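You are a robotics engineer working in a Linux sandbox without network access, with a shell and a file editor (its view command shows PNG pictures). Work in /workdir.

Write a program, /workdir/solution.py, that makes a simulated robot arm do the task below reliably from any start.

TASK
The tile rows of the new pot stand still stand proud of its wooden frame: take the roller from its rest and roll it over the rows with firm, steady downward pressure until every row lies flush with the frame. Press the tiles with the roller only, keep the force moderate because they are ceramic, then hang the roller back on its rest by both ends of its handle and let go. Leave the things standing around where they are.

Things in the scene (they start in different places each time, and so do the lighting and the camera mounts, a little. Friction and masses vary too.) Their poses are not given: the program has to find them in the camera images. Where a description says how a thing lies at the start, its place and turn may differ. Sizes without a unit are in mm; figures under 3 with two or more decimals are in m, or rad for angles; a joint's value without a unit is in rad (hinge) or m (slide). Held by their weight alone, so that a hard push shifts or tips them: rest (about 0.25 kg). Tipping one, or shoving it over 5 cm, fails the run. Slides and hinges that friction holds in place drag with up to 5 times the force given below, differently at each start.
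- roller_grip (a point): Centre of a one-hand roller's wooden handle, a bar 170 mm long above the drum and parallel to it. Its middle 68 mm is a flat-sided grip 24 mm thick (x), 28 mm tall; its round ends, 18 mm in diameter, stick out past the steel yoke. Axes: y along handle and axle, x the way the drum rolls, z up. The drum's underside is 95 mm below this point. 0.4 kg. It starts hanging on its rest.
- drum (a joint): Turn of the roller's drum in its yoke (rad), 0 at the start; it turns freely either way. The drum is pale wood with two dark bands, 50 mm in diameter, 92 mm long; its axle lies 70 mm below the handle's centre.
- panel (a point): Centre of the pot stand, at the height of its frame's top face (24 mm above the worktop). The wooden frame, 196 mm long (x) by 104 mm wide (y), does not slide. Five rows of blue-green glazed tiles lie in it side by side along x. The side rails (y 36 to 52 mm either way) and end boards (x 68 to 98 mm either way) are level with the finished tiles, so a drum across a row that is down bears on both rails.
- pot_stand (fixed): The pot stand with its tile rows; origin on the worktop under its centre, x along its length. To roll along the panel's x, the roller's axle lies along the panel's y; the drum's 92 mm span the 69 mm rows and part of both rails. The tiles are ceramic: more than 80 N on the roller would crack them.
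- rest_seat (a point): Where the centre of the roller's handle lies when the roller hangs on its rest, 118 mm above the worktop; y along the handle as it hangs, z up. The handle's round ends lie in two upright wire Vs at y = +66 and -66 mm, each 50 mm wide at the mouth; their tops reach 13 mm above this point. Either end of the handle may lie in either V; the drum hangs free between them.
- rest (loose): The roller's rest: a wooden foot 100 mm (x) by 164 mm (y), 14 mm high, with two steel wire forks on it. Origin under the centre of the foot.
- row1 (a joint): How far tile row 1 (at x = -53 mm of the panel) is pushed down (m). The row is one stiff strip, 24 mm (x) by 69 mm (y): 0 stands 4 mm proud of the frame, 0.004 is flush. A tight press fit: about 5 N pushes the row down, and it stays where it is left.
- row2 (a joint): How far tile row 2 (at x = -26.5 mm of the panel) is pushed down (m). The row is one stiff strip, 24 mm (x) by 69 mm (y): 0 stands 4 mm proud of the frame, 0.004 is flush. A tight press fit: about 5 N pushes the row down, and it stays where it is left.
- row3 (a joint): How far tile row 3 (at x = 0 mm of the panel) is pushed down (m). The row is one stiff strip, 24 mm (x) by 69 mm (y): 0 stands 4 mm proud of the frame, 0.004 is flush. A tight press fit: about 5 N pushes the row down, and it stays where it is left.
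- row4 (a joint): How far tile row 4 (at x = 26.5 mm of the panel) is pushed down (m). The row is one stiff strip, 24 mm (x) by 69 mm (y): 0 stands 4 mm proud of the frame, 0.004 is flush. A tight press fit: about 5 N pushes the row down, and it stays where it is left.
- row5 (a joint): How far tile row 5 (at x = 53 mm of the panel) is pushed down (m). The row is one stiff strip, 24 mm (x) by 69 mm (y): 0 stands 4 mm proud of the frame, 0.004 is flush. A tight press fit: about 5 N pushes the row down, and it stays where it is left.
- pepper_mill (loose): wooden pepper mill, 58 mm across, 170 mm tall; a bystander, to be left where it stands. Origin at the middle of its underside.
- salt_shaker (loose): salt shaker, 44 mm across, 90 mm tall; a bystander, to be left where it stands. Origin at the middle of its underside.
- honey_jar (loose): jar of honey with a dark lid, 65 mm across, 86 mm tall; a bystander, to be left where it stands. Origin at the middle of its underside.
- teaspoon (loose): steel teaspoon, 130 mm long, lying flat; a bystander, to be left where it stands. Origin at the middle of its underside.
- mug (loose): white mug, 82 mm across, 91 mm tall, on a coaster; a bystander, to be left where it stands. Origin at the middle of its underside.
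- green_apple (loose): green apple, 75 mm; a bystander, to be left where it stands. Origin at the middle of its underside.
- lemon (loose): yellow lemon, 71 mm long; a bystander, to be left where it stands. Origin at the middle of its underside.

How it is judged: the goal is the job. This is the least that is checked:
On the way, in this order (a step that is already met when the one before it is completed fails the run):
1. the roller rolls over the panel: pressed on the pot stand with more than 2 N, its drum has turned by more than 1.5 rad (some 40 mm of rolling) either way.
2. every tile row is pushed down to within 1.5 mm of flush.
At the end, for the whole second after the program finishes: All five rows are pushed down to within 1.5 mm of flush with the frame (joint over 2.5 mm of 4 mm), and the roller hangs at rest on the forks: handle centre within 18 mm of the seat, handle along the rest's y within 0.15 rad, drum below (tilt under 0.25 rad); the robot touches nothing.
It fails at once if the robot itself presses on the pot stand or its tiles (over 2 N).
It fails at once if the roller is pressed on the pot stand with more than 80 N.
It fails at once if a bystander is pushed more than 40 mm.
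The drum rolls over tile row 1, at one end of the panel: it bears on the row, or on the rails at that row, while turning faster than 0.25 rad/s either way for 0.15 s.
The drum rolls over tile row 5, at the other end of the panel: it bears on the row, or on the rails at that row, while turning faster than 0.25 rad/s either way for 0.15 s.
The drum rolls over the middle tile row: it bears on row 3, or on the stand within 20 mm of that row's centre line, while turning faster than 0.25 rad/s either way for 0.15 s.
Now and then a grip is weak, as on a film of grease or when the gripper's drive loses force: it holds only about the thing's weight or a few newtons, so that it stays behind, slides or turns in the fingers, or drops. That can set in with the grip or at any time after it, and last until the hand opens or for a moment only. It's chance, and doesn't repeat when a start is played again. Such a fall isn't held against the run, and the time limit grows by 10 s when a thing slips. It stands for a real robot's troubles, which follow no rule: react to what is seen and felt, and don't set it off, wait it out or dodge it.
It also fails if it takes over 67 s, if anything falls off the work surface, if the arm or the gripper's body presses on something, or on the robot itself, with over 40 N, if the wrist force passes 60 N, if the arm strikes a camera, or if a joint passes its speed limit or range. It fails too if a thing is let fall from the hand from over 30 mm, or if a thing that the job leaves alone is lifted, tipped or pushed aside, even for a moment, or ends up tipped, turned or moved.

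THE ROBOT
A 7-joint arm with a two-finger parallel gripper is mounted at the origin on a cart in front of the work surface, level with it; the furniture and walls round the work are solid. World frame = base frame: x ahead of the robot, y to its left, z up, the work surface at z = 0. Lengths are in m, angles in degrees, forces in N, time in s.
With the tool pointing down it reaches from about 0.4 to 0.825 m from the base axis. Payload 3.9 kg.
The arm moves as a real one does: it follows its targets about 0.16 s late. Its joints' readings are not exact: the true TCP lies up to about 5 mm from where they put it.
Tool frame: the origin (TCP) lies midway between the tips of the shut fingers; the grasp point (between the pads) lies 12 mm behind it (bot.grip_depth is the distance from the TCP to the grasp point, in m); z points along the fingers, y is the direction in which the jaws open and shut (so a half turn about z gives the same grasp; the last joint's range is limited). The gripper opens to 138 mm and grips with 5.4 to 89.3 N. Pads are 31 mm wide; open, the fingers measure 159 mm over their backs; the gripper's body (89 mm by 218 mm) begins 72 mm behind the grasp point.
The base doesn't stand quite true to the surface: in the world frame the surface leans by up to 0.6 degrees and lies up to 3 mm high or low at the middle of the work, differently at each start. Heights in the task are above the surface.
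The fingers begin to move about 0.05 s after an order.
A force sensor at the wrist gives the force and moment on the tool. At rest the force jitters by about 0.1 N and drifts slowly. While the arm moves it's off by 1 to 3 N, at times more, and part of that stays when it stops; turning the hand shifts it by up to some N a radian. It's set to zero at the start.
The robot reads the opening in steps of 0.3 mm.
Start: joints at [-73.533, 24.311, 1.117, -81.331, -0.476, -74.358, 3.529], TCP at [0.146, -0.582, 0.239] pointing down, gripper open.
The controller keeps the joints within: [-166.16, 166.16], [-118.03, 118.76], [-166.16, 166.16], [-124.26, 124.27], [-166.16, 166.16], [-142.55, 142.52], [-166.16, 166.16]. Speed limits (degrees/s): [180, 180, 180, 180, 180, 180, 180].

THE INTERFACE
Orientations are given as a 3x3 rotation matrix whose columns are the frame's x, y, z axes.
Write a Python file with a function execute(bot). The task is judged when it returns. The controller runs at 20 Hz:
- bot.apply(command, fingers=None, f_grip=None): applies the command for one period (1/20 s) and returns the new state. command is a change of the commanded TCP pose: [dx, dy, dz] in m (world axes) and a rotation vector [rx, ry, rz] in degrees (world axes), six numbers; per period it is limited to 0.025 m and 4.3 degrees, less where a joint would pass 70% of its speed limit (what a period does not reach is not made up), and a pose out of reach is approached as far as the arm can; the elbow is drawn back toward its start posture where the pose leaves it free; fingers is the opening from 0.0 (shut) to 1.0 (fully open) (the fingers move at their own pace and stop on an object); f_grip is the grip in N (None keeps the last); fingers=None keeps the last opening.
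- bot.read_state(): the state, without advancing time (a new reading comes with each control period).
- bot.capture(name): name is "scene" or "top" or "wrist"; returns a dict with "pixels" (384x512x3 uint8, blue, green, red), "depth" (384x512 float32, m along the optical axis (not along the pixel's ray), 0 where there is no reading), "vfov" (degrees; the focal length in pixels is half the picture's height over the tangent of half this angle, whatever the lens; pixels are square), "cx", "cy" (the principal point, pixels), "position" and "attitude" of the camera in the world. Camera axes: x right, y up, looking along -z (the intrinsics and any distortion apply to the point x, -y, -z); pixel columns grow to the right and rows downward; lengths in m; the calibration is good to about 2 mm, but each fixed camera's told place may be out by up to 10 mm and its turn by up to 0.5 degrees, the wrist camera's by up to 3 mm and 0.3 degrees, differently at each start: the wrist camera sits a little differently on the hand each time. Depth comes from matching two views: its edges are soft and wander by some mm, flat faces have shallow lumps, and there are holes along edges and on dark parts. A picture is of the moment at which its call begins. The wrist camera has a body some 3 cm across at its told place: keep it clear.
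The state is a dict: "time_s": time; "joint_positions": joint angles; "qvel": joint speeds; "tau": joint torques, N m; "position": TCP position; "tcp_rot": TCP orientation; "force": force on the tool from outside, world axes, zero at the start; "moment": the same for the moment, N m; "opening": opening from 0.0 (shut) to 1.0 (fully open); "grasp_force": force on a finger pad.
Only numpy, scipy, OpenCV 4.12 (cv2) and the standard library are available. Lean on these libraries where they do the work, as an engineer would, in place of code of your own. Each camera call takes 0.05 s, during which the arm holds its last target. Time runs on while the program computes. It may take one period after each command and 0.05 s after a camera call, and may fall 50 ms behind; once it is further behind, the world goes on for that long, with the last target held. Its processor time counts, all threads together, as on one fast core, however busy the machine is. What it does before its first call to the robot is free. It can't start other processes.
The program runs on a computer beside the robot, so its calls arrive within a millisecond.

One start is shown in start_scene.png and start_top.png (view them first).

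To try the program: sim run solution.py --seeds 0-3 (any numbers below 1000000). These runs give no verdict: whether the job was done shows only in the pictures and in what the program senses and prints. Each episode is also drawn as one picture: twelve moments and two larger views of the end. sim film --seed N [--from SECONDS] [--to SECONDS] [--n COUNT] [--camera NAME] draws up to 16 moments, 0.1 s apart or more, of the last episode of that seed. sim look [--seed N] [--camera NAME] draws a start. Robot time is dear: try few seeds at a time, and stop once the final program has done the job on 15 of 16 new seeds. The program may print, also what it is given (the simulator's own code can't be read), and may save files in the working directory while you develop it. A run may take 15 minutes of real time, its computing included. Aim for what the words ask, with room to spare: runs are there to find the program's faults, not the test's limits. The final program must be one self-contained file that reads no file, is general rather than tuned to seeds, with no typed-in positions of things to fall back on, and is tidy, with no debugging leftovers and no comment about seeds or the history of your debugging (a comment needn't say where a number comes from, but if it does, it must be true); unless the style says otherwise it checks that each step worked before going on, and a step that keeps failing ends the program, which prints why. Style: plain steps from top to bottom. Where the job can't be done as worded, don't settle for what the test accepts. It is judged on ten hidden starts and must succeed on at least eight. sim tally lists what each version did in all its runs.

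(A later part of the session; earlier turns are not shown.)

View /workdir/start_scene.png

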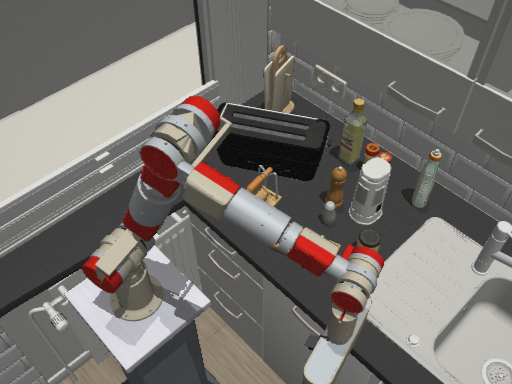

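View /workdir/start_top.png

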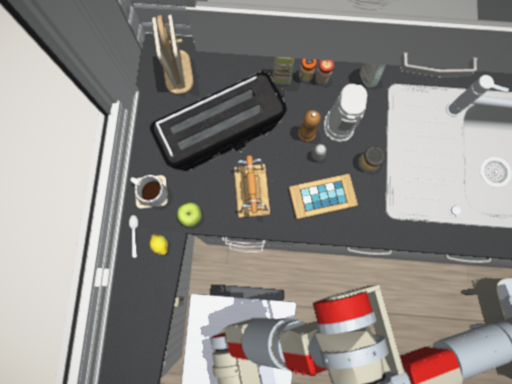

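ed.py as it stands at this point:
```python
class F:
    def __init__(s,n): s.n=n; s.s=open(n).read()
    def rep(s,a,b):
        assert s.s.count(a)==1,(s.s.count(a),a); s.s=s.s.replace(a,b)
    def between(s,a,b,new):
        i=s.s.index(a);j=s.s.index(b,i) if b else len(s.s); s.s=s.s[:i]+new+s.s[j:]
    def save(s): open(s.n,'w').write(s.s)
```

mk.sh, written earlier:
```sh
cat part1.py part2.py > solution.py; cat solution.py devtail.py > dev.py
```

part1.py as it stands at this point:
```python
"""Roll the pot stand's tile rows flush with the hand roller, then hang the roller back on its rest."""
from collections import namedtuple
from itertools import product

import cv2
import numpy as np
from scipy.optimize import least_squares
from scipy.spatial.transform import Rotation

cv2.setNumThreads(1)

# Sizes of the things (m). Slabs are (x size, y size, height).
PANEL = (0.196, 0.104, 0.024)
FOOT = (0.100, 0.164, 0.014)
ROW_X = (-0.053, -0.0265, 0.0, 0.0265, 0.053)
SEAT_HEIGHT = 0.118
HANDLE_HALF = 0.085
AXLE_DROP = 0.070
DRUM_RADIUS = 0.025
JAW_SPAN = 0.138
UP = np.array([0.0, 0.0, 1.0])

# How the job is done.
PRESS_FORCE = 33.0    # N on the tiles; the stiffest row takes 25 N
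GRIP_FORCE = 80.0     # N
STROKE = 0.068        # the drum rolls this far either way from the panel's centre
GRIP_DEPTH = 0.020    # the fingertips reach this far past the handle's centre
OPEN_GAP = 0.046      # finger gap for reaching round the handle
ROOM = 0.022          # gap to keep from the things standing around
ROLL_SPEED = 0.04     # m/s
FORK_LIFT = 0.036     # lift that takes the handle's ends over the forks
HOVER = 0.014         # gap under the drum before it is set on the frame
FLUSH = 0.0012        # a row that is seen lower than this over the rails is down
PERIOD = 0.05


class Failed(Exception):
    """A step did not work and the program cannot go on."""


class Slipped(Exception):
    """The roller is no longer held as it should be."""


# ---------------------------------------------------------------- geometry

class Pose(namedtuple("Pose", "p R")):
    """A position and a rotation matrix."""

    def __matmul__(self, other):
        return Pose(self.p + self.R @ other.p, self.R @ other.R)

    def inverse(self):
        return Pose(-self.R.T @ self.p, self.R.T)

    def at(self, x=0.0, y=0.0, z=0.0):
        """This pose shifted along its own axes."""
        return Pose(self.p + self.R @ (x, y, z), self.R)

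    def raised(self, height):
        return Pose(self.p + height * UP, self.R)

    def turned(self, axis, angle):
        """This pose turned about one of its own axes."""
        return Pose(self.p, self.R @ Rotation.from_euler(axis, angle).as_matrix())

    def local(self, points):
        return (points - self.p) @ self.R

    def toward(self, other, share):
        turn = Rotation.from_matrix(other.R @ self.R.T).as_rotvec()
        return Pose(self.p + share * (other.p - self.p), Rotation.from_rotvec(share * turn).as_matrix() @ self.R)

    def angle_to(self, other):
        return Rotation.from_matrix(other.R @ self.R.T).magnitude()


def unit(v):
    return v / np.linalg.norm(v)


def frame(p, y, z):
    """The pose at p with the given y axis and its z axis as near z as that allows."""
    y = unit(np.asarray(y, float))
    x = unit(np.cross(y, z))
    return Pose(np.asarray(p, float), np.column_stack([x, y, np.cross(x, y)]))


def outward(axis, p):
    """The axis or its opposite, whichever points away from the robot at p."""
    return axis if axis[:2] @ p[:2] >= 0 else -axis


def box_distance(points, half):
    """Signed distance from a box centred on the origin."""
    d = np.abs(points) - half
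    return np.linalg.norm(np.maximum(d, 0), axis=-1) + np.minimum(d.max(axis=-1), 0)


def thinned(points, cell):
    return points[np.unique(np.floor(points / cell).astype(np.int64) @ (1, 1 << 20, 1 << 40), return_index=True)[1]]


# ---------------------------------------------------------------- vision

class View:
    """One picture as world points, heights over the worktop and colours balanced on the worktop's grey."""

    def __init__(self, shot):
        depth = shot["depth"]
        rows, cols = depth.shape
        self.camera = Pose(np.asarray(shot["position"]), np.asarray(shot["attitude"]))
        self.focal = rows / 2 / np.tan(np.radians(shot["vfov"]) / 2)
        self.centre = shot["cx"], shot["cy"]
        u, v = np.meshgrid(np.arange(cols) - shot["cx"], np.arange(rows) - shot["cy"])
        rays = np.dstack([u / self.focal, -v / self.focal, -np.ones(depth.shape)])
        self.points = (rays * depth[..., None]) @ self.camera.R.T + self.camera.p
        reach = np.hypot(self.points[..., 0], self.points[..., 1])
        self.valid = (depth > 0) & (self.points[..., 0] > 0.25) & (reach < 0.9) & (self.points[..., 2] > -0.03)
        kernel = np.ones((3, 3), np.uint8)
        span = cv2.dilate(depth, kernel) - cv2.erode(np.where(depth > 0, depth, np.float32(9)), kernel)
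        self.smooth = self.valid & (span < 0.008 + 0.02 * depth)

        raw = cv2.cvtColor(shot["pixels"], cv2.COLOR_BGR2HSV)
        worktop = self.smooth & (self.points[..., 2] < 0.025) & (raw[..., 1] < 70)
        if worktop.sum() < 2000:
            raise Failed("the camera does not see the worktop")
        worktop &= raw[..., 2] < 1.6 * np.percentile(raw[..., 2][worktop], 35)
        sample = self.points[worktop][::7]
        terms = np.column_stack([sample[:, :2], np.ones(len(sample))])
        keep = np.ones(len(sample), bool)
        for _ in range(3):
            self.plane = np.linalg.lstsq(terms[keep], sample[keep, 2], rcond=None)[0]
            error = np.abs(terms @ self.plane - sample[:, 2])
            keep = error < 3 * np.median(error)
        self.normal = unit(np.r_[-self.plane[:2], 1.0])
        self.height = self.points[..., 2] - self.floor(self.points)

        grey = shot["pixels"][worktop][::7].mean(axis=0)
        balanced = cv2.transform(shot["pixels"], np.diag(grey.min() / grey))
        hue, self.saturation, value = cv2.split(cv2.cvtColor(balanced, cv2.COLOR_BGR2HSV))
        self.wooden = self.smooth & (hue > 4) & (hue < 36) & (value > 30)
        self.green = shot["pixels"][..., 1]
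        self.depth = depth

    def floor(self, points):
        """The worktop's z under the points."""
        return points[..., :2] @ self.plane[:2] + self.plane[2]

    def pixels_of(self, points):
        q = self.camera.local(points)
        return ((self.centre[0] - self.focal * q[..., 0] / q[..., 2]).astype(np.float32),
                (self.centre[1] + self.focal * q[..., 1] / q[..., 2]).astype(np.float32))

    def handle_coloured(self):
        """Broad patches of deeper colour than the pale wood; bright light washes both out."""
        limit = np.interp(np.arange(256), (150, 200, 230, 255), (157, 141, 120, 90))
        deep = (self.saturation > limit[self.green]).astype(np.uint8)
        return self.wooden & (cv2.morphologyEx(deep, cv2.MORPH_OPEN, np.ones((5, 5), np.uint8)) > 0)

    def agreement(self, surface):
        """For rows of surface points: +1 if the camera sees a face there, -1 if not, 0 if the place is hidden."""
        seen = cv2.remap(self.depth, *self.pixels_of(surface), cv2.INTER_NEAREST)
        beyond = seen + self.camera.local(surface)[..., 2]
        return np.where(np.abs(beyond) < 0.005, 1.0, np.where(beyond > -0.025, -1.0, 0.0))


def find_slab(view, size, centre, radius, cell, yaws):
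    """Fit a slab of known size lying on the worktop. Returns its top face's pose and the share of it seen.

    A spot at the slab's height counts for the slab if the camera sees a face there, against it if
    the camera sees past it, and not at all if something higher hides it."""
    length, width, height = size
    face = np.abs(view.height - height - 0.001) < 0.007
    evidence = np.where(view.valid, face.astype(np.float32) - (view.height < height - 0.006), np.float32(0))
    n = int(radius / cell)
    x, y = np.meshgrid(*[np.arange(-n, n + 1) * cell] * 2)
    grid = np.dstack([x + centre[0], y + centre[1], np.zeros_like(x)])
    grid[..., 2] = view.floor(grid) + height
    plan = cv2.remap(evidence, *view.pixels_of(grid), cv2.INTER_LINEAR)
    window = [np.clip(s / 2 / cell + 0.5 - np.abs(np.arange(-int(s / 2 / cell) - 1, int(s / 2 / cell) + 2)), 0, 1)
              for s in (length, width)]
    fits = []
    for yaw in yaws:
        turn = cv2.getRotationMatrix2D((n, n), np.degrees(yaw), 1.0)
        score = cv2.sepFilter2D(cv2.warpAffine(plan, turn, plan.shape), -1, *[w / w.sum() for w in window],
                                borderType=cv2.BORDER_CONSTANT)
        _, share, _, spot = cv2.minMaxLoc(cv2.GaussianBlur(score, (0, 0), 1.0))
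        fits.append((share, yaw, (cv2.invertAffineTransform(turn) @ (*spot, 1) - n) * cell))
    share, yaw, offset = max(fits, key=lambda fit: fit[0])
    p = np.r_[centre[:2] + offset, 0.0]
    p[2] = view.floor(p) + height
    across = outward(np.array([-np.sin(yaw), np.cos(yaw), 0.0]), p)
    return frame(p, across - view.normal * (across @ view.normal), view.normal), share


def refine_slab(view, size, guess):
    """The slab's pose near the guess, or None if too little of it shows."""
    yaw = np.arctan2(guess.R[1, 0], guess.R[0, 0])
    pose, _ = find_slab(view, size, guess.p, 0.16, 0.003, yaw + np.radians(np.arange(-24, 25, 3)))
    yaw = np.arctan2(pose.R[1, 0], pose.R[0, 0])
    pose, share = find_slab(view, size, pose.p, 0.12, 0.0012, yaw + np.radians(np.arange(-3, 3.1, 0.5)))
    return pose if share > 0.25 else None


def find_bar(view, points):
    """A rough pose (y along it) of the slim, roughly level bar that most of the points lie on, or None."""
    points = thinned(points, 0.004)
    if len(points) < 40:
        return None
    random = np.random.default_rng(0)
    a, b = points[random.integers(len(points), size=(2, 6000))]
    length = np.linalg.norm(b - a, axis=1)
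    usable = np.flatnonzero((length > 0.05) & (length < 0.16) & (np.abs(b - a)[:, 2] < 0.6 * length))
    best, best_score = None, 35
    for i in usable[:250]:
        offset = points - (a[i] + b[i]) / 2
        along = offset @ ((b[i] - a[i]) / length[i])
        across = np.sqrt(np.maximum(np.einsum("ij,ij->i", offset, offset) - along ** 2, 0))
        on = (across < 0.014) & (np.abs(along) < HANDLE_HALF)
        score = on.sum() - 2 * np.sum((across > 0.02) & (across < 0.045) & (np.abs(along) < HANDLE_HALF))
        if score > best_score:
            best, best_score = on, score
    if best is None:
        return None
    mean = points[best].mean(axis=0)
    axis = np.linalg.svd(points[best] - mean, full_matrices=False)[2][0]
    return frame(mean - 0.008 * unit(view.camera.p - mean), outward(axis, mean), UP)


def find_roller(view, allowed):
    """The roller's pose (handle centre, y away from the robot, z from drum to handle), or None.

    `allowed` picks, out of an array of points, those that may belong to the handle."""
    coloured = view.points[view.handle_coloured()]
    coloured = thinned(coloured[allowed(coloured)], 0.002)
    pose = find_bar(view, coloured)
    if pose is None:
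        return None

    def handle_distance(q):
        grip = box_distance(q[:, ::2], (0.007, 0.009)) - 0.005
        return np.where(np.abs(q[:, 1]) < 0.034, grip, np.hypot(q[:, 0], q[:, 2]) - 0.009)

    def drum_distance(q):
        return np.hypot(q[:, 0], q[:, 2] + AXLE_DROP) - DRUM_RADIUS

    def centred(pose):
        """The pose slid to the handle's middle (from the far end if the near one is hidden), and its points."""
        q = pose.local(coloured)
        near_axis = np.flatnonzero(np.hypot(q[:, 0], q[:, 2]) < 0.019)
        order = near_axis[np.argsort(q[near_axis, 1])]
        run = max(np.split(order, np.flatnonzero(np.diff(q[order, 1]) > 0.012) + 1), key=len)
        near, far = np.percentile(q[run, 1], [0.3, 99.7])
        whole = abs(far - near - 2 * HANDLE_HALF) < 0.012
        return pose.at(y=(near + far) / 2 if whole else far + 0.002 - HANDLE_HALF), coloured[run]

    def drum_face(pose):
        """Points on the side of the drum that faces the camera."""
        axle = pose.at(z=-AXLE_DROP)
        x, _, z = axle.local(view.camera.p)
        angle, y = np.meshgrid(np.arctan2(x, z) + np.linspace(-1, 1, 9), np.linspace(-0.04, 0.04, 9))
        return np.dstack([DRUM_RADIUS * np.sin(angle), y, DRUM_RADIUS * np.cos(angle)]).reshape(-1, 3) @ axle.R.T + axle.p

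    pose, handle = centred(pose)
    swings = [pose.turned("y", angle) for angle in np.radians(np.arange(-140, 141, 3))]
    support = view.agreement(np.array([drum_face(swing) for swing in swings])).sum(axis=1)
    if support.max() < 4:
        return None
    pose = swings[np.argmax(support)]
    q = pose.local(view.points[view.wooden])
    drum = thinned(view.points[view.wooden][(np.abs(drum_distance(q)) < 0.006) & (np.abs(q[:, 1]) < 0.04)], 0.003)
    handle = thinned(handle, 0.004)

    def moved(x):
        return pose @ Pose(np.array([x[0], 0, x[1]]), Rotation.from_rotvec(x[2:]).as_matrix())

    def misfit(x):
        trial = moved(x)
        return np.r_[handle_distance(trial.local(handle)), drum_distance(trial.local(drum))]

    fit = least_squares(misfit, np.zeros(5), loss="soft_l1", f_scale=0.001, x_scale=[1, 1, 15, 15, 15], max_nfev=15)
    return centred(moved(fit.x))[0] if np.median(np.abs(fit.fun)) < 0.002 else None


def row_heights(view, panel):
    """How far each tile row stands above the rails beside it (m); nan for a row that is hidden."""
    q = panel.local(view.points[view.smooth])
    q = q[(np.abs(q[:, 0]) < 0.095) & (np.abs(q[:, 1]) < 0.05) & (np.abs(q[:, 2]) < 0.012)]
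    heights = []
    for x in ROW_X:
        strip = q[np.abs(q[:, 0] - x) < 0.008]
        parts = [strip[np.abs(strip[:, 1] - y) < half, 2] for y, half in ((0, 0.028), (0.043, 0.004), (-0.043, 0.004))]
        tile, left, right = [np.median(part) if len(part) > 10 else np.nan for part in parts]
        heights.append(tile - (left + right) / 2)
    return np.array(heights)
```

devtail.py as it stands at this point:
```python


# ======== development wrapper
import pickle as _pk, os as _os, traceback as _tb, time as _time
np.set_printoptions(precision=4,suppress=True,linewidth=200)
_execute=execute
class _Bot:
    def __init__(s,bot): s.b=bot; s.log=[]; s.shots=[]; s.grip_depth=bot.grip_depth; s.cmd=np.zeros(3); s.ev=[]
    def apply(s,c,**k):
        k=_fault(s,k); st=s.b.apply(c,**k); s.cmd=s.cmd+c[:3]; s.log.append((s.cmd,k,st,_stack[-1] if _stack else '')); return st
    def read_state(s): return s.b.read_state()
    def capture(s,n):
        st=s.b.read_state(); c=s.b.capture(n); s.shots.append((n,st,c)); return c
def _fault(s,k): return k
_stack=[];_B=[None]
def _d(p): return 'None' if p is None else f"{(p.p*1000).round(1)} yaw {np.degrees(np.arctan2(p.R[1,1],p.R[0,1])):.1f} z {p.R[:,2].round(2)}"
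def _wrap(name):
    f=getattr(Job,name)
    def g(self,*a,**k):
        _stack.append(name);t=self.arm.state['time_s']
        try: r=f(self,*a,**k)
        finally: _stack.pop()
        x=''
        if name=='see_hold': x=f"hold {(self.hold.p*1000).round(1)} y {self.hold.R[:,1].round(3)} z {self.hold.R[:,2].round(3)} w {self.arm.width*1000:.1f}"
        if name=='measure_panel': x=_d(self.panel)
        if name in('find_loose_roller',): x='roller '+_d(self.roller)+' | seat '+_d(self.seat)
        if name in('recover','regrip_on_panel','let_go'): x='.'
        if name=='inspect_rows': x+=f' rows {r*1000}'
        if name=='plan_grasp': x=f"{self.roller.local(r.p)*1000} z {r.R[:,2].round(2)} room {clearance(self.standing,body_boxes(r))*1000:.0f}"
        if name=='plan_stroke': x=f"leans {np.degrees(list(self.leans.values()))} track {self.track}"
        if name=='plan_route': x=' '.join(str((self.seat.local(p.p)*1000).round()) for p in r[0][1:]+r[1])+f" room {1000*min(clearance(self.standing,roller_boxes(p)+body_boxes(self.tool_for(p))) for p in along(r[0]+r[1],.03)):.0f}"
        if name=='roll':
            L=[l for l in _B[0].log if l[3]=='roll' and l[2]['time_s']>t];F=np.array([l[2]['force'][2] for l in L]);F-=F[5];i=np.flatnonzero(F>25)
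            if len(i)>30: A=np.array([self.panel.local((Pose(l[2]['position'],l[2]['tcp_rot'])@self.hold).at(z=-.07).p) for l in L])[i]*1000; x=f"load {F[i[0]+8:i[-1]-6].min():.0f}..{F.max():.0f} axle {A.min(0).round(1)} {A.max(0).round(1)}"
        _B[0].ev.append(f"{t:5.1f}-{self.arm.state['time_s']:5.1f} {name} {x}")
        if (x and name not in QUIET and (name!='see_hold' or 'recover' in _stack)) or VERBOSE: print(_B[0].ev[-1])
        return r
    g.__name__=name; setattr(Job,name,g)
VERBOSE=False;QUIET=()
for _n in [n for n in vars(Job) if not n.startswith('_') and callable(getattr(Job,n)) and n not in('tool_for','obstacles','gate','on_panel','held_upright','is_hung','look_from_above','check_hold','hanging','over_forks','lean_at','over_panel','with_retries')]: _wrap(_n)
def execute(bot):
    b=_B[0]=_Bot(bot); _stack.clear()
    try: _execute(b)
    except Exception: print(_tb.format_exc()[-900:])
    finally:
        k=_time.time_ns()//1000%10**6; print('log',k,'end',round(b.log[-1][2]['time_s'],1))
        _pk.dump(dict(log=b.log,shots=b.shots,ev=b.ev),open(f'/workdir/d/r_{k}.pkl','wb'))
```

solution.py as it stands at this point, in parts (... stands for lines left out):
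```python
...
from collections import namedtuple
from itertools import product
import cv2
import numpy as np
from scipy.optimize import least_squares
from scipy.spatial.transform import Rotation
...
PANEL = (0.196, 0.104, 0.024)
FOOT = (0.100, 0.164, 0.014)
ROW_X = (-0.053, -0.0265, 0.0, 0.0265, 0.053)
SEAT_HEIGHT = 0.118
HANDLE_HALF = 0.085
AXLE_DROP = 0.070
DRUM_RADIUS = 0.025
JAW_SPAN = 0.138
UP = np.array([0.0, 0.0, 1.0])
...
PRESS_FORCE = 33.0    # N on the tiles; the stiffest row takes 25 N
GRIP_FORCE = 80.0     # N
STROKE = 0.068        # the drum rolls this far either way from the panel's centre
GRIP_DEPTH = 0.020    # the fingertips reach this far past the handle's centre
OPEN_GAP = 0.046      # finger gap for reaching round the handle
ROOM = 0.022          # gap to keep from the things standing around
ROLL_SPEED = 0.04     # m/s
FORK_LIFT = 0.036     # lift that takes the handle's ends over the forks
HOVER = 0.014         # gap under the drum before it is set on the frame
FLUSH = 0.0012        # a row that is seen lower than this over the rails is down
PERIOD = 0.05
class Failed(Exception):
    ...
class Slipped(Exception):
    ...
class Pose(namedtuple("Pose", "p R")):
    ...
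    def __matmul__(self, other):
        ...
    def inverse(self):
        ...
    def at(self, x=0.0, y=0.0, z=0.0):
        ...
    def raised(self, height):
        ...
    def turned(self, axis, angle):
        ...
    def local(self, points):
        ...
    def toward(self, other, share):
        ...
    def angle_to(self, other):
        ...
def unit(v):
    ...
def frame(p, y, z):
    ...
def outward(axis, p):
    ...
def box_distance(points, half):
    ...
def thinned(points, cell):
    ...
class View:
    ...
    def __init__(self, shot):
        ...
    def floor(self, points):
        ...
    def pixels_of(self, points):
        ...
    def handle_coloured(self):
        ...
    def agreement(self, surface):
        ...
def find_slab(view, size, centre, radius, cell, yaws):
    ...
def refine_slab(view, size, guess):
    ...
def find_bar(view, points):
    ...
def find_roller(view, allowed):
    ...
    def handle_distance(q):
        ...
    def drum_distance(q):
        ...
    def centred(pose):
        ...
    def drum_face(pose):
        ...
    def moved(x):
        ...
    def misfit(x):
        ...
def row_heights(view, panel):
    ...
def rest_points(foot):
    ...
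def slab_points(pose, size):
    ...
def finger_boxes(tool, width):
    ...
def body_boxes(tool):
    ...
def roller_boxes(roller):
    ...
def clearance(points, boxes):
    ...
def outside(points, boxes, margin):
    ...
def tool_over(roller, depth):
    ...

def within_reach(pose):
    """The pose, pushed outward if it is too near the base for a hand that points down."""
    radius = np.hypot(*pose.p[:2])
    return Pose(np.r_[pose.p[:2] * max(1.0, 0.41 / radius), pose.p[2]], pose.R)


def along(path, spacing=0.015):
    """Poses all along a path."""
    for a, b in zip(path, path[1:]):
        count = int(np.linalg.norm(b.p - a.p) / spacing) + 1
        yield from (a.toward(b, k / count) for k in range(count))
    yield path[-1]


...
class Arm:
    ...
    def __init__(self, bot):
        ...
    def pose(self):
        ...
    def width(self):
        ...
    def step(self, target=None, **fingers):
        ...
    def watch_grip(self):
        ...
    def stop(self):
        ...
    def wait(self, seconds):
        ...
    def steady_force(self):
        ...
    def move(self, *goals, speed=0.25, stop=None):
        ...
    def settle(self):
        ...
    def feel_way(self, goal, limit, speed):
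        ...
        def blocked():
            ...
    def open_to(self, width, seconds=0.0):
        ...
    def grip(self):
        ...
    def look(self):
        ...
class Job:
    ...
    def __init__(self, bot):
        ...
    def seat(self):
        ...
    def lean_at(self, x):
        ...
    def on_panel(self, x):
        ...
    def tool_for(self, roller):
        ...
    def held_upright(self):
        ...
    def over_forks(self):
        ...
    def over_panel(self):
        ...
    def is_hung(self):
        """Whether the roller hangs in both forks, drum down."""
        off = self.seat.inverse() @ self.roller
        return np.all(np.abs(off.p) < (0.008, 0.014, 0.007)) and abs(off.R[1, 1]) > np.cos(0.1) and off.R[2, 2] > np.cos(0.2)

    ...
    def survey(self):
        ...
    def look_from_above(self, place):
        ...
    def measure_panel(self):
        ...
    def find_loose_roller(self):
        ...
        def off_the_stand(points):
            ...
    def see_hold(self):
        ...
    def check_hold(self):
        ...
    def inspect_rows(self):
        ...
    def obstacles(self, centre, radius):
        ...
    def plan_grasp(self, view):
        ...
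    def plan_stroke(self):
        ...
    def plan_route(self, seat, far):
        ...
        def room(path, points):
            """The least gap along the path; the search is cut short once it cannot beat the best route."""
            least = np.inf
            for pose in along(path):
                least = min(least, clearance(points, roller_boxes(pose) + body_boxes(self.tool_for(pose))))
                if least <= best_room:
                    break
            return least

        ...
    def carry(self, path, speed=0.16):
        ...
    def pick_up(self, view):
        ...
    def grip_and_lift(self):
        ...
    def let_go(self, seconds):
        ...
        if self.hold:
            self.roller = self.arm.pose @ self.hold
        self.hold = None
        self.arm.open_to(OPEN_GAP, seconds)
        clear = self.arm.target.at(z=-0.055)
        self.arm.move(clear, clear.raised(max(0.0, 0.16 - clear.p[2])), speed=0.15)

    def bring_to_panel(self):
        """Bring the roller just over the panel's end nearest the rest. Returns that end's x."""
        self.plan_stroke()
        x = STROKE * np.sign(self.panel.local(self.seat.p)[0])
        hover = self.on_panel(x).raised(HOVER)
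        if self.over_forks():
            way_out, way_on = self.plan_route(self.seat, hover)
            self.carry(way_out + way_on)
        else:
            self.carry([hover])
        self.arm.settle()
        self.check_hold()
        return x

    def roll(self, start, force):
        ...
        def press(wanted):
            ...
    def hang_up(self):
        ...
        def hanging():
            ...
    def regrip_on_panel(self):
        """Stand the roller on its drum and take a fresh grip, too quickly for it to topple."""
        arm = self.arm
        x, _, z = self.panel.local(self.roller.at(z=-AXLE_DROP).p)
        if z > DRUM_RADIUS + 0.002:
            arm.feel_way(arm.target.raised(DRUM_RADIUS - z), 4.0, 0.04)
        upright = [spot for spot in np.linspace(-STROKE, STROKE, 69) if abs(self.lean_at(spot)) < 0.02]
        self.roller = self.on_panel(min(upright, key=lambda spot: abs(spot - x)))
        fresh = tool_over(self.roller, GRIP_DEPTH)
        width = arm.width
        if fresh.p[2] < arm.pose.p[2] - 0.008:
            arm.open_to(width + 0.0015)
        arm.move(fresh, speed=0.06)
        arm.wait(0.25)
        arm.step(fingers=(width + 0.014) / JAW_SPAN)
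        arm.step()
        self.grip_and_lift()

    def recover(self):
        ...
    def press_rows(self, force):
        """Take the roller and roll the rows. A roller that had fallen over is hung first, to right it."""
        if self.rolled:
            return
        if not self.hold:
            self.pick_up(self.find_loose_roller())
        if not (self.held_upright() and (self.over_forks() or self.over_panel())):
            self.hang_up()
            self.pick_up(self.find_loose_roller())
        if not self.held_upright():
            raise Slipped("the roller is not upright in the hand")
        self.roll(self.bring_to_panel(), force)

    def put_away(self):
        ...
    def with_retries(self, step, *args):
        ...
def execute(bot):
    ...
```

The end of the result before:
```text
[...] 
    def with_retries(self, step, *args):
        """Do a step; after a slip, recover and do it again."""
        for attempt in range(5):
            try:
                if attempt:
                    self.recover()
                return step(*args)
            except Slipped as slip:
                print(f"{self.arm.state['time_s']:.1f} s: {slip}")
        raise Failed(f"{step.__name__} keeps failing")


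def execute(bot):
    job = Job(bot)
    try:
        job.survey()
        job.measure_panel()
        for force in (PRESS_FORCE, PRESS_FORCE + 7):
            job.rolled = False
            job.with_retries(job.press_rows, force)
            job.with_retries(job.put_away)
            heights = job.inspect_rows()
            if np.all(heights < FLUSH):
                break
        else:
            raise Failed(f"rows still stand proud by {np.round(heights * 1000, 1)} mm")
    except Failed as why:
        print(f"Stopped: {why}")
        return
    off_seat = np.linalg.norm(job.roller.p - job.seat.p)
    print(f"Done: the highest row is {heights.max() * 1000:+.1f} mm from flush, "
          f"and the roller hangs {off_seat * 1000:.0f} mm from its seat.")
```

```bash
cd /workdir; python3 - <<'E'
from ed import F
f=F('part2.py')
f.rep('''        fresh = tool_over(self.roller, GRIP_DEPTH)
        width = arm.width
        if fresh.p[2] < arm.pose.p[2] - 0.008:
            arm.open_to(width + 0.0015)
        arm.move(fresh, speed=0.06)
''','''        width = arm.width
        if -self.hold.p[2] < GRIP_DEPTH - 0.002:    # the fingers have to slide down the handle
            arm.open_to(width + 0.0015)
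        arm.move(tool_over(self.roller, GRIP_DEPTH), speed=0.06)
''')
f.rep('''        return np.all(np.abs(off.p) < (0.008, 0.014, 0.007)) and abs(off.R[1, 1]) > np.cos(0.1) and off.R[2, 2] > np.cos(0.2)
''','''        in_place = np.all(np.abs(off.p) < (0.008, 0.014, 0.007))
        return in_place and abs(off.R[1, 1]) > np.cos(0.1) and off.R[2, 2] > np.cos(0.2)
''')
f.rep("def along(path","def poses_along(path");f.rep("in along(path)","in poses_along(path)")
f.save()
f=F('part1.py')
f.rep('''        return np.dstack([DRUM_RADIUS * np.sin(angle), y, DRUM_RADIUS * np.cos(angle)]).reshape(-1, 3) @ axle.R.T + axle.p
''','''        face = np.dstack([DRUM_RADIUS * np.sin(angle), y, DRUM_RADIUS * np.cos(angle)])
        return face.reshape(-1, 3) @ axle.R.T + axle.p
''')
f.rep('''def thinned(points, cell):
''','''def thinned(points, cell):
    """One point for each cube of the given size."""
''')
f.save()
f=F('devtail.py');f.rep("in along(","in poses_along(");f.save()
E
sh mk.sh; cat dev.py - > devf.py <<'E'
QUIET=('measure_panel','plan_route','let_go','plan_grasp')
def _fault(s,k):
    d=s.__dict__;k=dict(k)
    if _stack and _stack[-1]=='bring_to_panel' and not d.get('done'):
        d['n']=d.get('n',0)+1
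        if d['n']==6:
            d['done']=True;print('INJECT slide',s.log[-1][2]['time_s'])
            for f in [.19]*2+[0.]*5: s.b.apply(np.zeros(6),fingers=f)
    if _stack and _stack[-1]=='roll' and not d.get('done2'):
        if s.log[-1][2]['tcp_rot'][2,2]>-np.cos(.27): d['done2']=True;k['f_grip']=5.4;print('INJECT weak',s.log[-1][2]['time_s'])
    return k
E
sim run devf.py --seeds 5,118
```

```text
seed 5: ran (52.13 s, 0.57 s of it while the program computed)
  peaks (forces smoothed over 0.04 s; joint_speed as a share of its limit): {'wrist_N': 38.35, 'joint_speed': 0.26}
  printed:
      3.7-  5.3 find_loose_roller roller [ 451.8 -183.7  110.3] yaw -19.1 z [ 0.   -0.01  1.  ] | seat [ 451.9 -184.2  110.8] yaw -18.6 z [ 0.   -0.01  1.  ]
      9.6-  9.6 plan_stroke leans [19.  0.] track 0.0
    INJECT slide 11.4083
    12.1 s: the roller slid in the fingers
     12.5- 12.5 see_hold hold [-2.9  0.9 -4.8] y [ 1.    -0.004 -0.006] z [-0.006 -0.024 -1.   ] w 24.0
     14.3- 14.3 see_hold hold [ -4.2   0.7 -20. ] y [ 1.    -0.005 -0.002] z [-0.002 -0.019 -1.   ] w 23.7
     15.1- 15.1 see_hold hold [ -4.7   1.  -20.2] y [ 1.    -0.008 -0.001] z [-0.001 -0.014 -1.   ] w 23.7
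     12.5- 15.1 regrip_on_panel .
     12.1- 15.1 recover .
     15.1- 15.1 plan_stroke leans [19.  0.] track 0.0
    INJECT weak 22.125
    22.2 s: the fingers lost their hold
     22.5- 22.5 see_hold hold [ -4.6   1.  -21.8] y [ 1.    -0.001 -0.012] z [-0.012  0.02  -1.   ] w 24.0
     25.4- 25.4 see_hold hold [ -3.6   1.1 -19.5] y [ 1.    -0.006 -0.005] z [-0.004  0.03  -1.   ] w 23.7
     26.2- 26.2 see_hold hold [ -4.1   1.2 -19.6] y [ 1.   -0.01 -0.  ] z [ 0.     0.027 -1.   ] w 23.7
     22.5- 26.2 regrip_on_panel .
     22.2- 26.2 recover .
     26.2- 26.2 plan_stroke leans [19.  0.] track 0.0
     27.1- 42.5 roll load 22..43 axle [-67.   -0.1  24. ] [67.7  3.6 24.9]
     47.9- 48.9 find_loose_roller roller [ 451.7 -184.   110.3] yaw -19.2 z [ 0.01 -0.    1.  ] | seat [ 451.6 -185.2  110.8] yaw -18.6 z [ 0.01 -0.01  1.  ]
     48.9- 50.8 inspect_rows  rows [-0.2787 -0.2925 -0.4429 -0.1213 -0.1003]
    Done: the highest row is -0.1 mm from flush, and the roller hangs 1 mm from its seat.
    log 968420 end 50.8
seed 118: ran (57.96 s, 0.96 s of it while the program computed)
  peaks (forces smoothed over 0.04 s; joint_speed as a share of its limit): {'wrist_N': 42.52, 'joint_speed': 0.37}
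  printed:
      3.6-  6.7 find_loose_roller roller [ 491.3 -350.5  110.4] yaw 16.3 z [ 0.   -0.01  1.  ] | seat [ 488.7 -351.2  111.5] yaw 16.5 z [ 0.01 -0.01  1.  ]
     10.9- 10.9 plan_stroke leans [19.  0.] track 0.0
    INJECT slide 14.5833
    15.1 s: the roller slid in the fingers
     15.5- 15.5 see_hold hold [-1.8 -0.7 -4.8] y [ 1.    -0.001 -0.001] z [-0.001 -0.049 -0.999] w 24.0
     17.3- 17.3 see_hold hold [ -1.7  -1.3 -19.5] y [ 1.     0.003 -0.004] z [-0.004 -0.065 -0.998] w 24.3
     18.1- 18.1 see_hold hold [ -2.   -1.3 -19.4] y [ 1.     0.006 -0.002] z [-0.002 -0.065 -0.998] w 24.3
     15.5- 18.1 regrip_on_panel .
     15.1- 18.1 recover .
     18.1- 18.1 plan_stroke leans [19.  0.] track 0.0
    INJECT weak 25.1333
    25.2 s: the fingers lost their hold
     25.5- 25.5 see_hold hold [ -1.8  -1.2 -19.1] y [ 1.     0.003 -0.007] z [-0.007 -0.069 -0.998] w 25.7
     28.2- 28.2 see_hold hold [ -2.6  -0.5 -19.7] y [ 1.    -0.006 -0.001] z [-0.001  0.023 -1.   ] w 23.7
     28.9- 28.9 see_hold hold [ -2.7  -0.8 -19.3] y [ 1.    -0.003 -0.01 ] z [-0.01   0.017 -1.   ] w 23.7
     25.5- 28.9 regrip_on_panel .
     25.2- 28.9 recover .
     28.9- 28.9 plan_stroke leans [19.  0.] track 0.0
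     29.9- 45.2 roll load 20..46 axle [-67.2   1.1  23.7] [70.2  2.4 24. ]
     52.7- 54.0 find_loose_roller roller [ 482.  -348.3  110.6] yaw 16.3 z [ 0.01 -0.01  1.  ] | seat [ 485.9 -348.2  111.5] yaw 16.5 z [ 0.01 -0.01  1.  ]
     54.0- 56.6 inspect_rows  rows [-0.0624 -0.3624 -0.1307 -0.0346 -0.313 ]
    Done: the highest row is -0.0 mm from flush, and the roller hangs 4 mm from its seat.
    log 634243 end 56.6
seed 5 drawn, picture: /workdir/pics/film_61_5.png
seed 118 drawn, picture: /workdir/pics/film_61_118.png
2 run
```

```bash
cd /workdir; sim run solution.py --seeds 200-207
```

```text
seed 200: ran (31.92 s, 0.12 s of it while the program computed)
  peaks (forces smoothed over 0.04 s; joint_speed as a share of its limit): {'wrist_N': 35.63, 'joint_speed': 0.19}
  printed:
    Done: the highest row is -0.1 mm from flush, and the roller hangs 1 mm from its seat.
seed 201: ran (33.23 s, 0.23 s of it while the program computed)
  peaks (forces smoothed over 0.04 s; joint_speed as a share of its limit): {'wrist_N': 38.78, 'joint_speed': 0.18}
  printed:
    Done: the highest row is -0.0 mm from flush, and the roller hangs 1 mm from its seat.
seed 202: ran (33.77 s, 0.12 s of it while the program computed)
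  peaks (forces smoothed over 0.04 s; joint_speed as a share of its limit): {'wrist_N': 42.98, 'joint_speed': 0.26}
  printed:
    Done: the highest row is -0.1 mm from flush, and the roller hangs 2 mm from its seat.
seed 203: ran (33.95 s, 0.05 s of it while the program computed)
  peaks (forces smoothed over 0.04 s; joint_speed as a share of its limit): {'wrist_N': 38.12, 'joint_speed': 0.25}
  printed:
    Done: the highest row is -0.2 mm from flush, and the roller hangs 2 mm from its seat.
seed 204: ran (34.67 s, 0.07 s of it while the program computed)
  peaks (forces smoothed over 0.04 s; joint_speed as a share of its limit): {'wrist_N': 40.35, 'joint_speed': 0.18}
  printed:
    Done: the highest row is -0.0 mm from flush, and the roller hangs 2 mm from its seat.
seed 205: ran (35.39 s, 0.34 s of it while the program computed)
  peaks (forces smoothed over 0.04 s; joint_speed as a share of its limit): {'wrist_N': 35.3, 'joint_speed': 0.25}
  printed:
    Done: the highest row is +0.0 mm from flush, and the roller hangs 2 mm from its seat.
seed 206: ran (33.01 s, 0.21 s of it while the program computed)
  peaks (forces smoothed over 0.04 s; joint_speed as a share of its limit): {'wrist_N': 38.39, 'joint_speed': 0.16}
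  printed:
    Done: the highest row is +0.0 mm from flush, and the roller hangs 2 mm from its seat.
seed 207: ran (36.52 s, 0.17 s of it while the program computed)
  peaks (forces smoothed over 0.04 s; joint_speed as a share of its limit): {'wrist_N': 40.45, 'joint_speed': 0.43}
  printed:
    Done: the highest row is -0.1 mm from flush, and the roller hangs 1 mm from its seat.
seed 200 drawn, picture: /workdir/pics/film_69_200.png
seed 201 drawn, picture: /workdir/pics/film_69_201.png
seed 202 drawn, picture: /workdir/pics/film_69_202.png
seed 203 drawn, picture: /workdir/pics/film_69_203.png
seed 204 drawn, picture: /workdir/pics/film_69_204.png
seed 205 drawn, picture: /workdir/pics/film_69_205.png
seed 206 drawn, picture: /workdir/pics/film_69_206.png
seed 207 drawn, picture: /workdir/pics/film_69_207.png
8 run
```

```bash
cd /workdir; sim run solution.py --seeds 208-215 | grep -v drawn; cat > cmp.py <<'E'
import subprocess,cv2,glob,numpy as np
T=[]
for s in range(200,216):
    f=cv2.imread(sorted(glob.glob(f'pics/film_*_{s}.png'))[-1]);end=cv2.resize(f[675:,600:],(512,384),interpolation=cv2.INTER_AREA)
    p=subprocess.run(['sim','look','--seed',str(s),'--camera','top'],capture_output=True,text=True).stdout.split()[-1]
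    a=cv2.imread(p);t=np.hstack([a[70:270,115:415],end[70:270,115:415]]);cv2.putText(t,str(s),(2,195),0,.6,(0,255,255),2);T.append(t)
for k in (0,1): cv2.imwrite(f'm{k}.png',cv2.resize(np.vstack([np.hstack(T[i:i+2]) for i in range(8*k,8*k+8,2)]),None,fx=1.5,fy=1.5))
E
python3 cmp.py
```

View /workdir/m0.png

View /workdir/m1.png

```text
seed 208: ran (38.11 s, 0.46 s of it while the program computed)
  peaks (forces smoothed over 0.04 s; joint_speed as a share of its limit): {'wrist_N': 38.37, 'joint_speed': 0.17}
  printed:
    Done: the highest row is +0.1 mm from flush, and the roller hangs 2 mm from its seat.
seed 209: ran (40.96 s, 0.61 s of it while the program computed)
  peaks (forces smoothed over 0.04 s; joint_speed as a share of its limit): {'wrist_N': 41.41, 'joint_speed': 0.35}
  printed:
    Done: the highest row is +0.0 mm from flush, and the roller hangs 2 mm from its seat.
seed 210: ran (35.63 s, 0.12 s of it while the program computed)
  peaks (forces smoothed over 0.04 s; joint_speed as a share of its limit): {'wrist_N': 36.42, 'joint_speed': 0.14}
  printed:
    Done: the highest row is +0.0 mm from flush, and the roller hangs 2 mm from its seat.
seed 211: ran (33.87 s, 0.17 s of it while the program computed)
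  peaks (forces smoothed over 0.04 s; joint_speed as a share of its limit): {'wrist_N': 31.9, 'joint_speed': 0.18}
  printed:
    Done: the highest row is -0.1 mm from flush, and the roller hangs 3 mm from its seat.
seed 212: ran (37.41 s, 0.11 s of it while the program computed)
  peaks (forces smoothed over 0.04 s; joint_speed as a share of its limit): {'wrist_N': 35.04, 'joint_speed': 0.16}
  printed:
    Done: the highest row is -0.0 mm from flush, and the roller hangs 2 mm from its seat.
seed 213: ran (39.7 s)
  peaks (forces smoothed over 0.04 s; joint_speed as a share of its limit): {'wrist_N': 42.52, 'joint_speed': 0.35}
  printed:
    15.3 s: the handle gave way in the fingers under the load
    Done: the highest row is -0.2 mm from flush, and the roller hangs 1 mm from its seat.
seed 214: ran (35.0 s, 0.2 s of it while the program computed)
  peaks (forces smoothed over 0.04 s; joint_speed as a share of its limit): {'wrist_N': 39.39, 'joint_speed': 0.41}
  printed:
    Done: the highest row is +0.0 mm from flush, and the roller hangs 2 mm from its seat.
seed 215: ran (38.67 s, 0.87 s of it while the program computed)
  peaks (forces smoothed over 0.04 s; joint_speed as a share of its limit): {'wrist_N': 37.17, 'joint_speed': 0.34}
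  printed:
    Done: the highest row is -0.0 mm from flush, and the roller hangs 5 mm from its seat.
8 run
```

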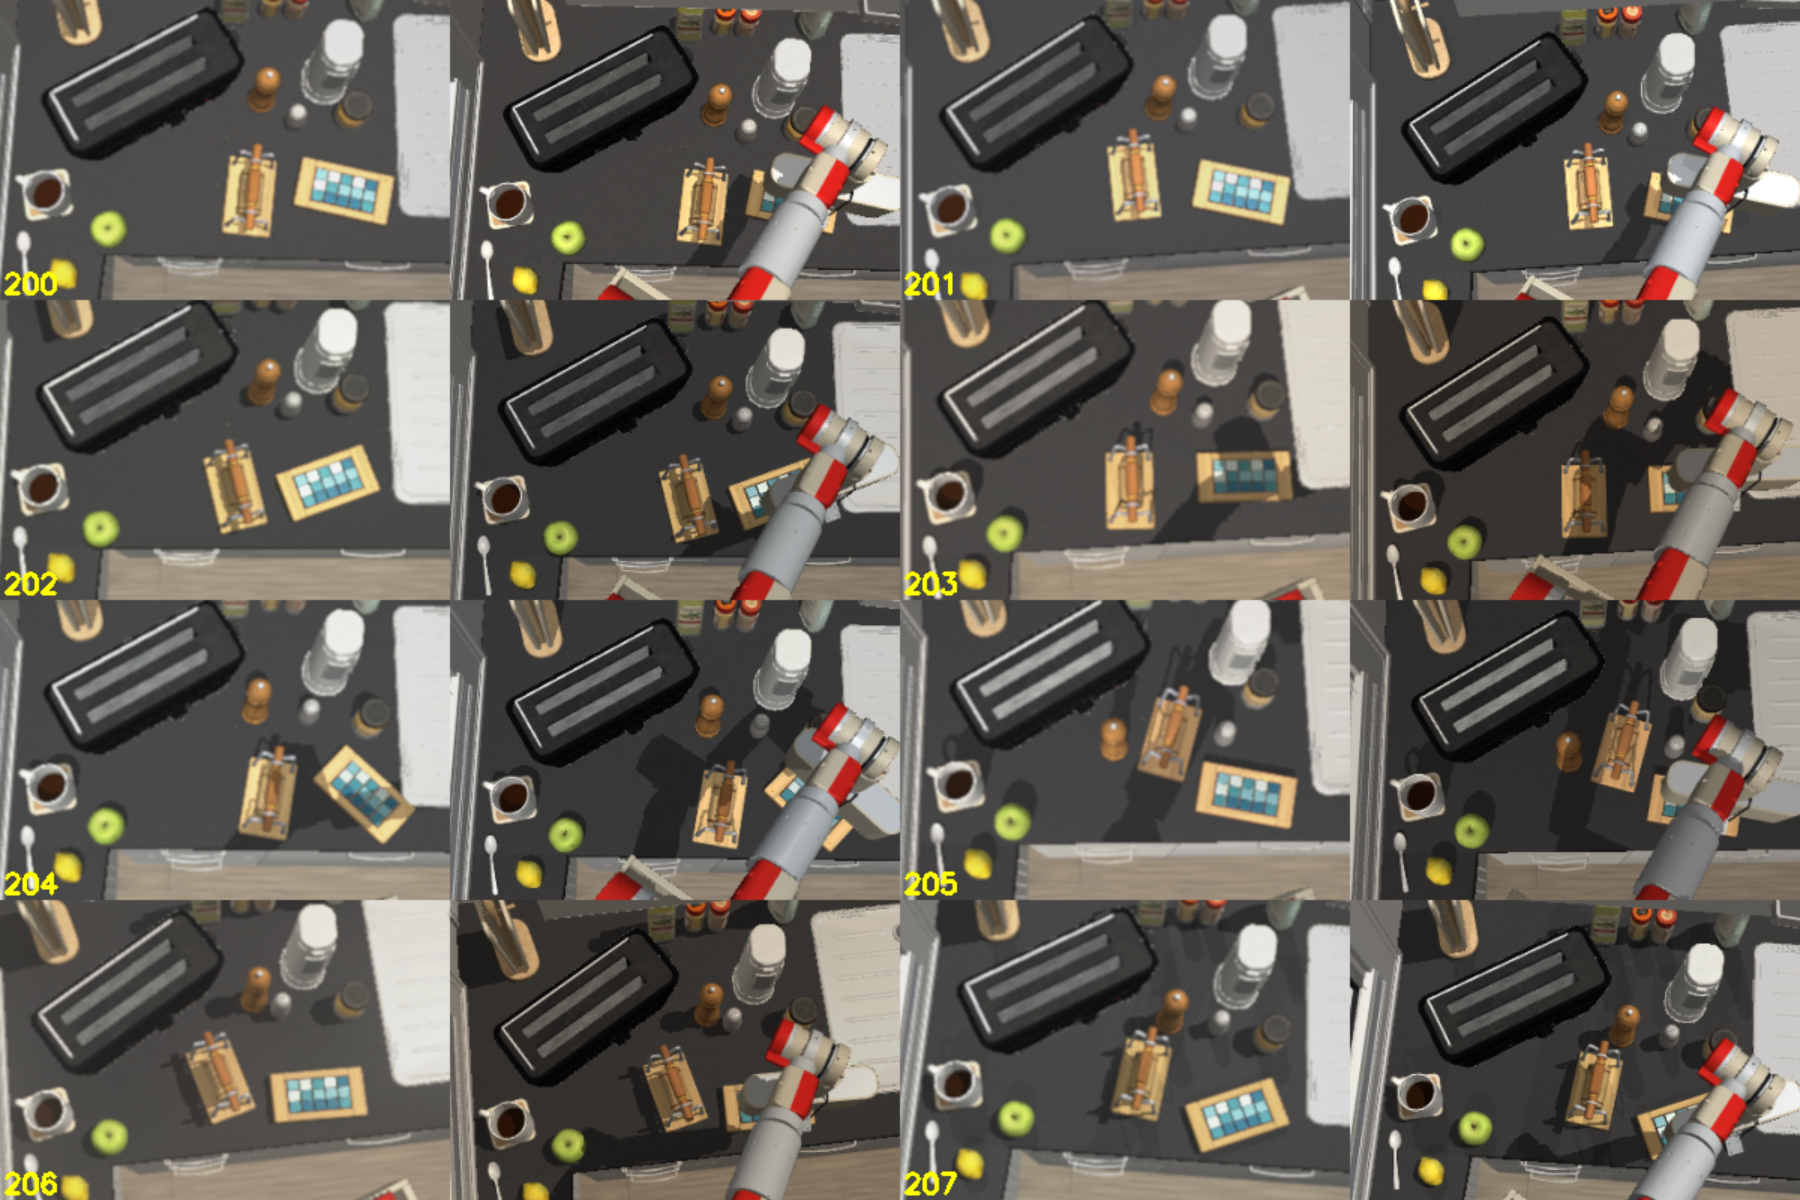

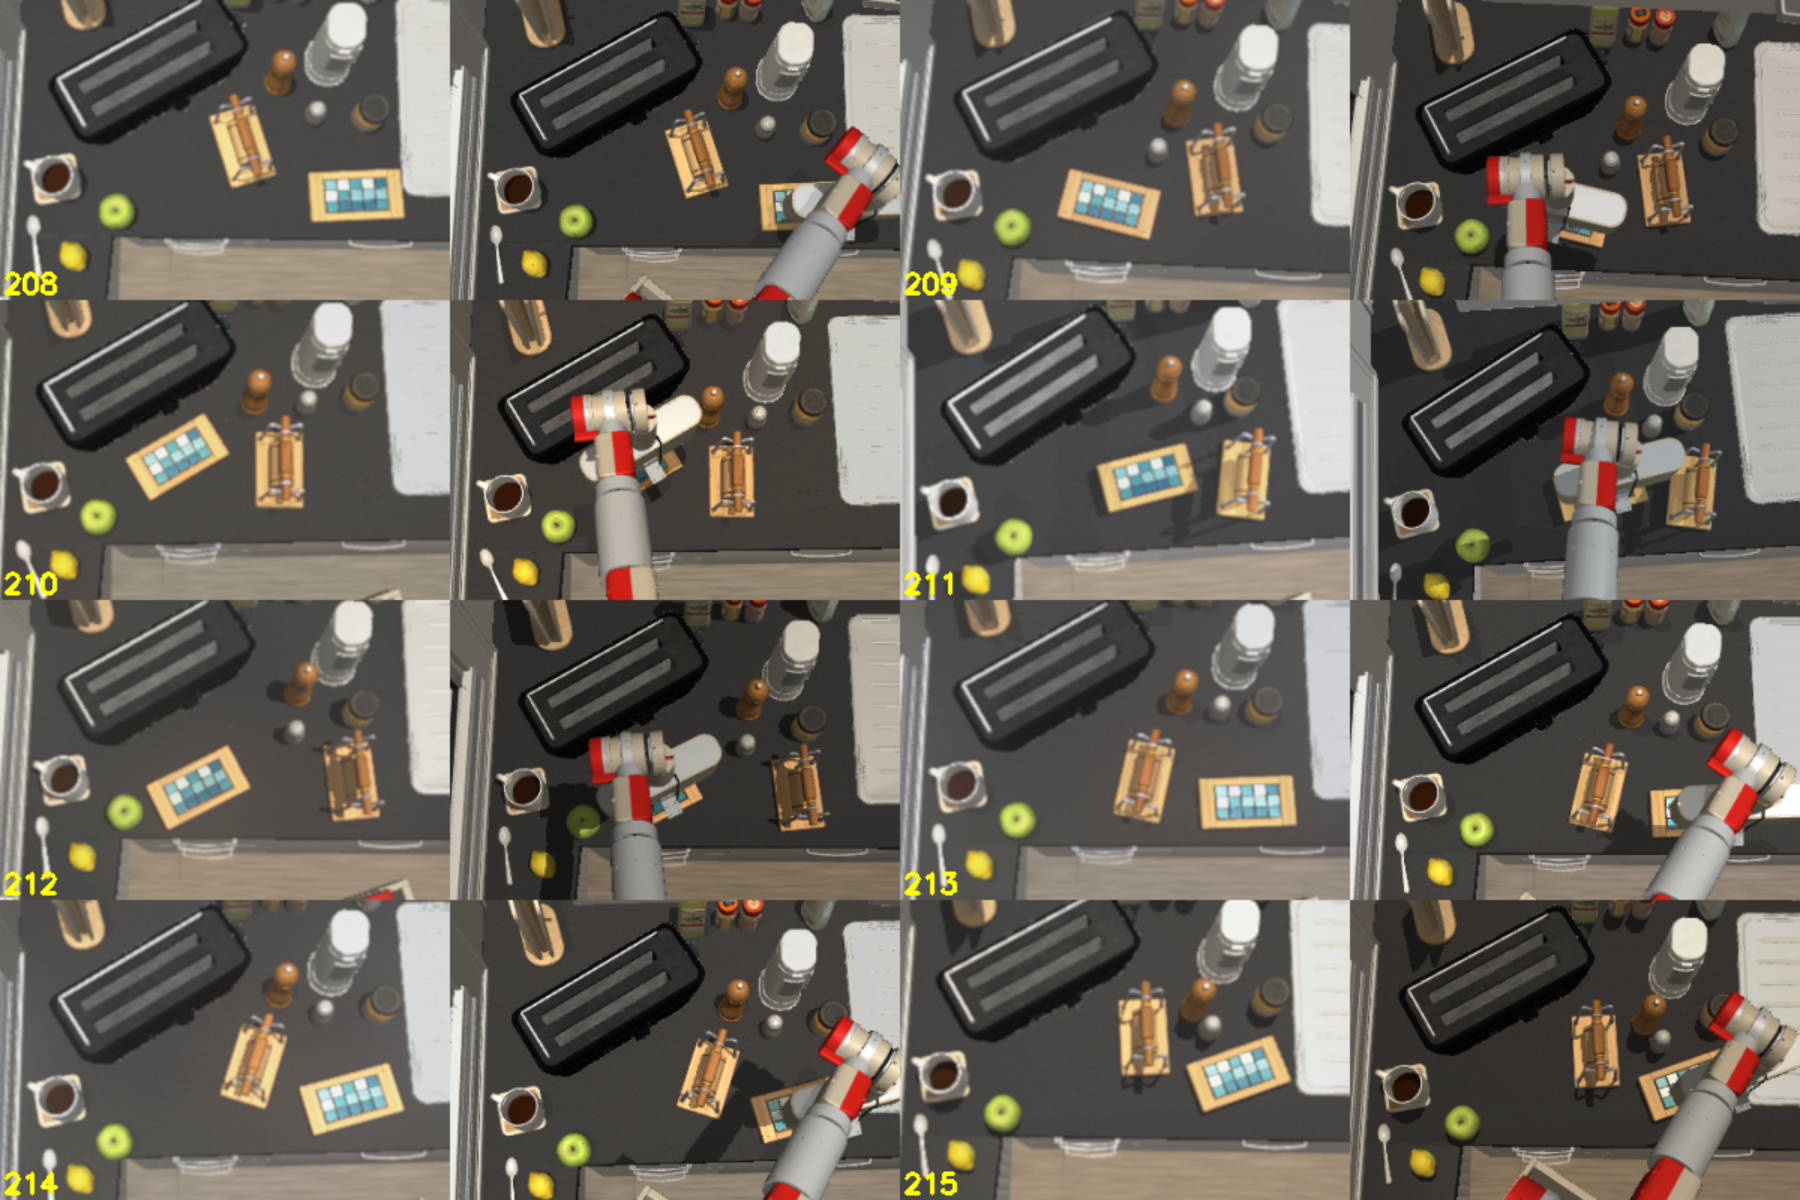

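```bash
cd /workdir; sim tally | tail -25; grep -n -i -E "seed|pickle|open\(|debug" solution.py; wc -l solution.py
```

```text
versions 1-1: 6 runs
version 2, probe1.py: 2 runs, on seeds 0,5; peak wrist force 4 N, highest fall 0 mm, largest shift of a thing to be left alone 1 mm
version 3, dev.py: 1 runs, on seeds 0; peak wrist force 33 N, highest fall 0 mm, largest shift of a thing to be left alone 1 mm
version 4, dev.py: 6 runs, on seeds 1-6; peak wrist force 37 N, highest fall 54 mm, largest shift of a thing to be left alone 1 mm
version 5, devf.py: 1 runs, on seeds 5; peak wrist force 51 N, highest fall 1 mm, largest shift of a thing to be left alone 1 mm
version 6, dev.py: 3 runs, on seeds 3,7-8; peak wrist force 37 N, highest fall 0 mm, largest shift of a thing to be left alone 2 mm
version 7, probe2.py: 30 runs, on seeds 100-129; peak wrist force 3 N, highest fall 0 mm, largest shift of a thing to be left alone 2 mm
version 8, dev.py: 6 runs, on seeds 5,103,108,115,118,129; peak wrist force 40 N, highest fall 2 mm, largest shift of a thing to be left alone 2 mm
version 9, devf.py: 2 runs, on seeds 2,118; peak wrist force 44 N, highest fall 32 mm, largest shift of a thing to be left alone 0 mm
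version 10, devf.py: 1 runs, on seeds 4; peak wrist force 37 N, highest fall 34 mm, largest shift of a thing to be left alone 0 mm
version 11, devf.py: 1 runs, on seeds 6; peak wrist force 37 N, highest fall 11 mm, largest shift of a thing to be left alone 1 mm
version 12, devf.py: 2 runs, on seeds 5,118; peak wrist force 42 N, highest fall 7 mm, largest shift of a thing to be left alone 0 mm
version 13, solution.py as it stands: 16 runs, on seeds 200-215; peak wrist force 43 N, highest fall 0 mm, largest shift of a thing to be left alone 1 mm
878 solution.py
```

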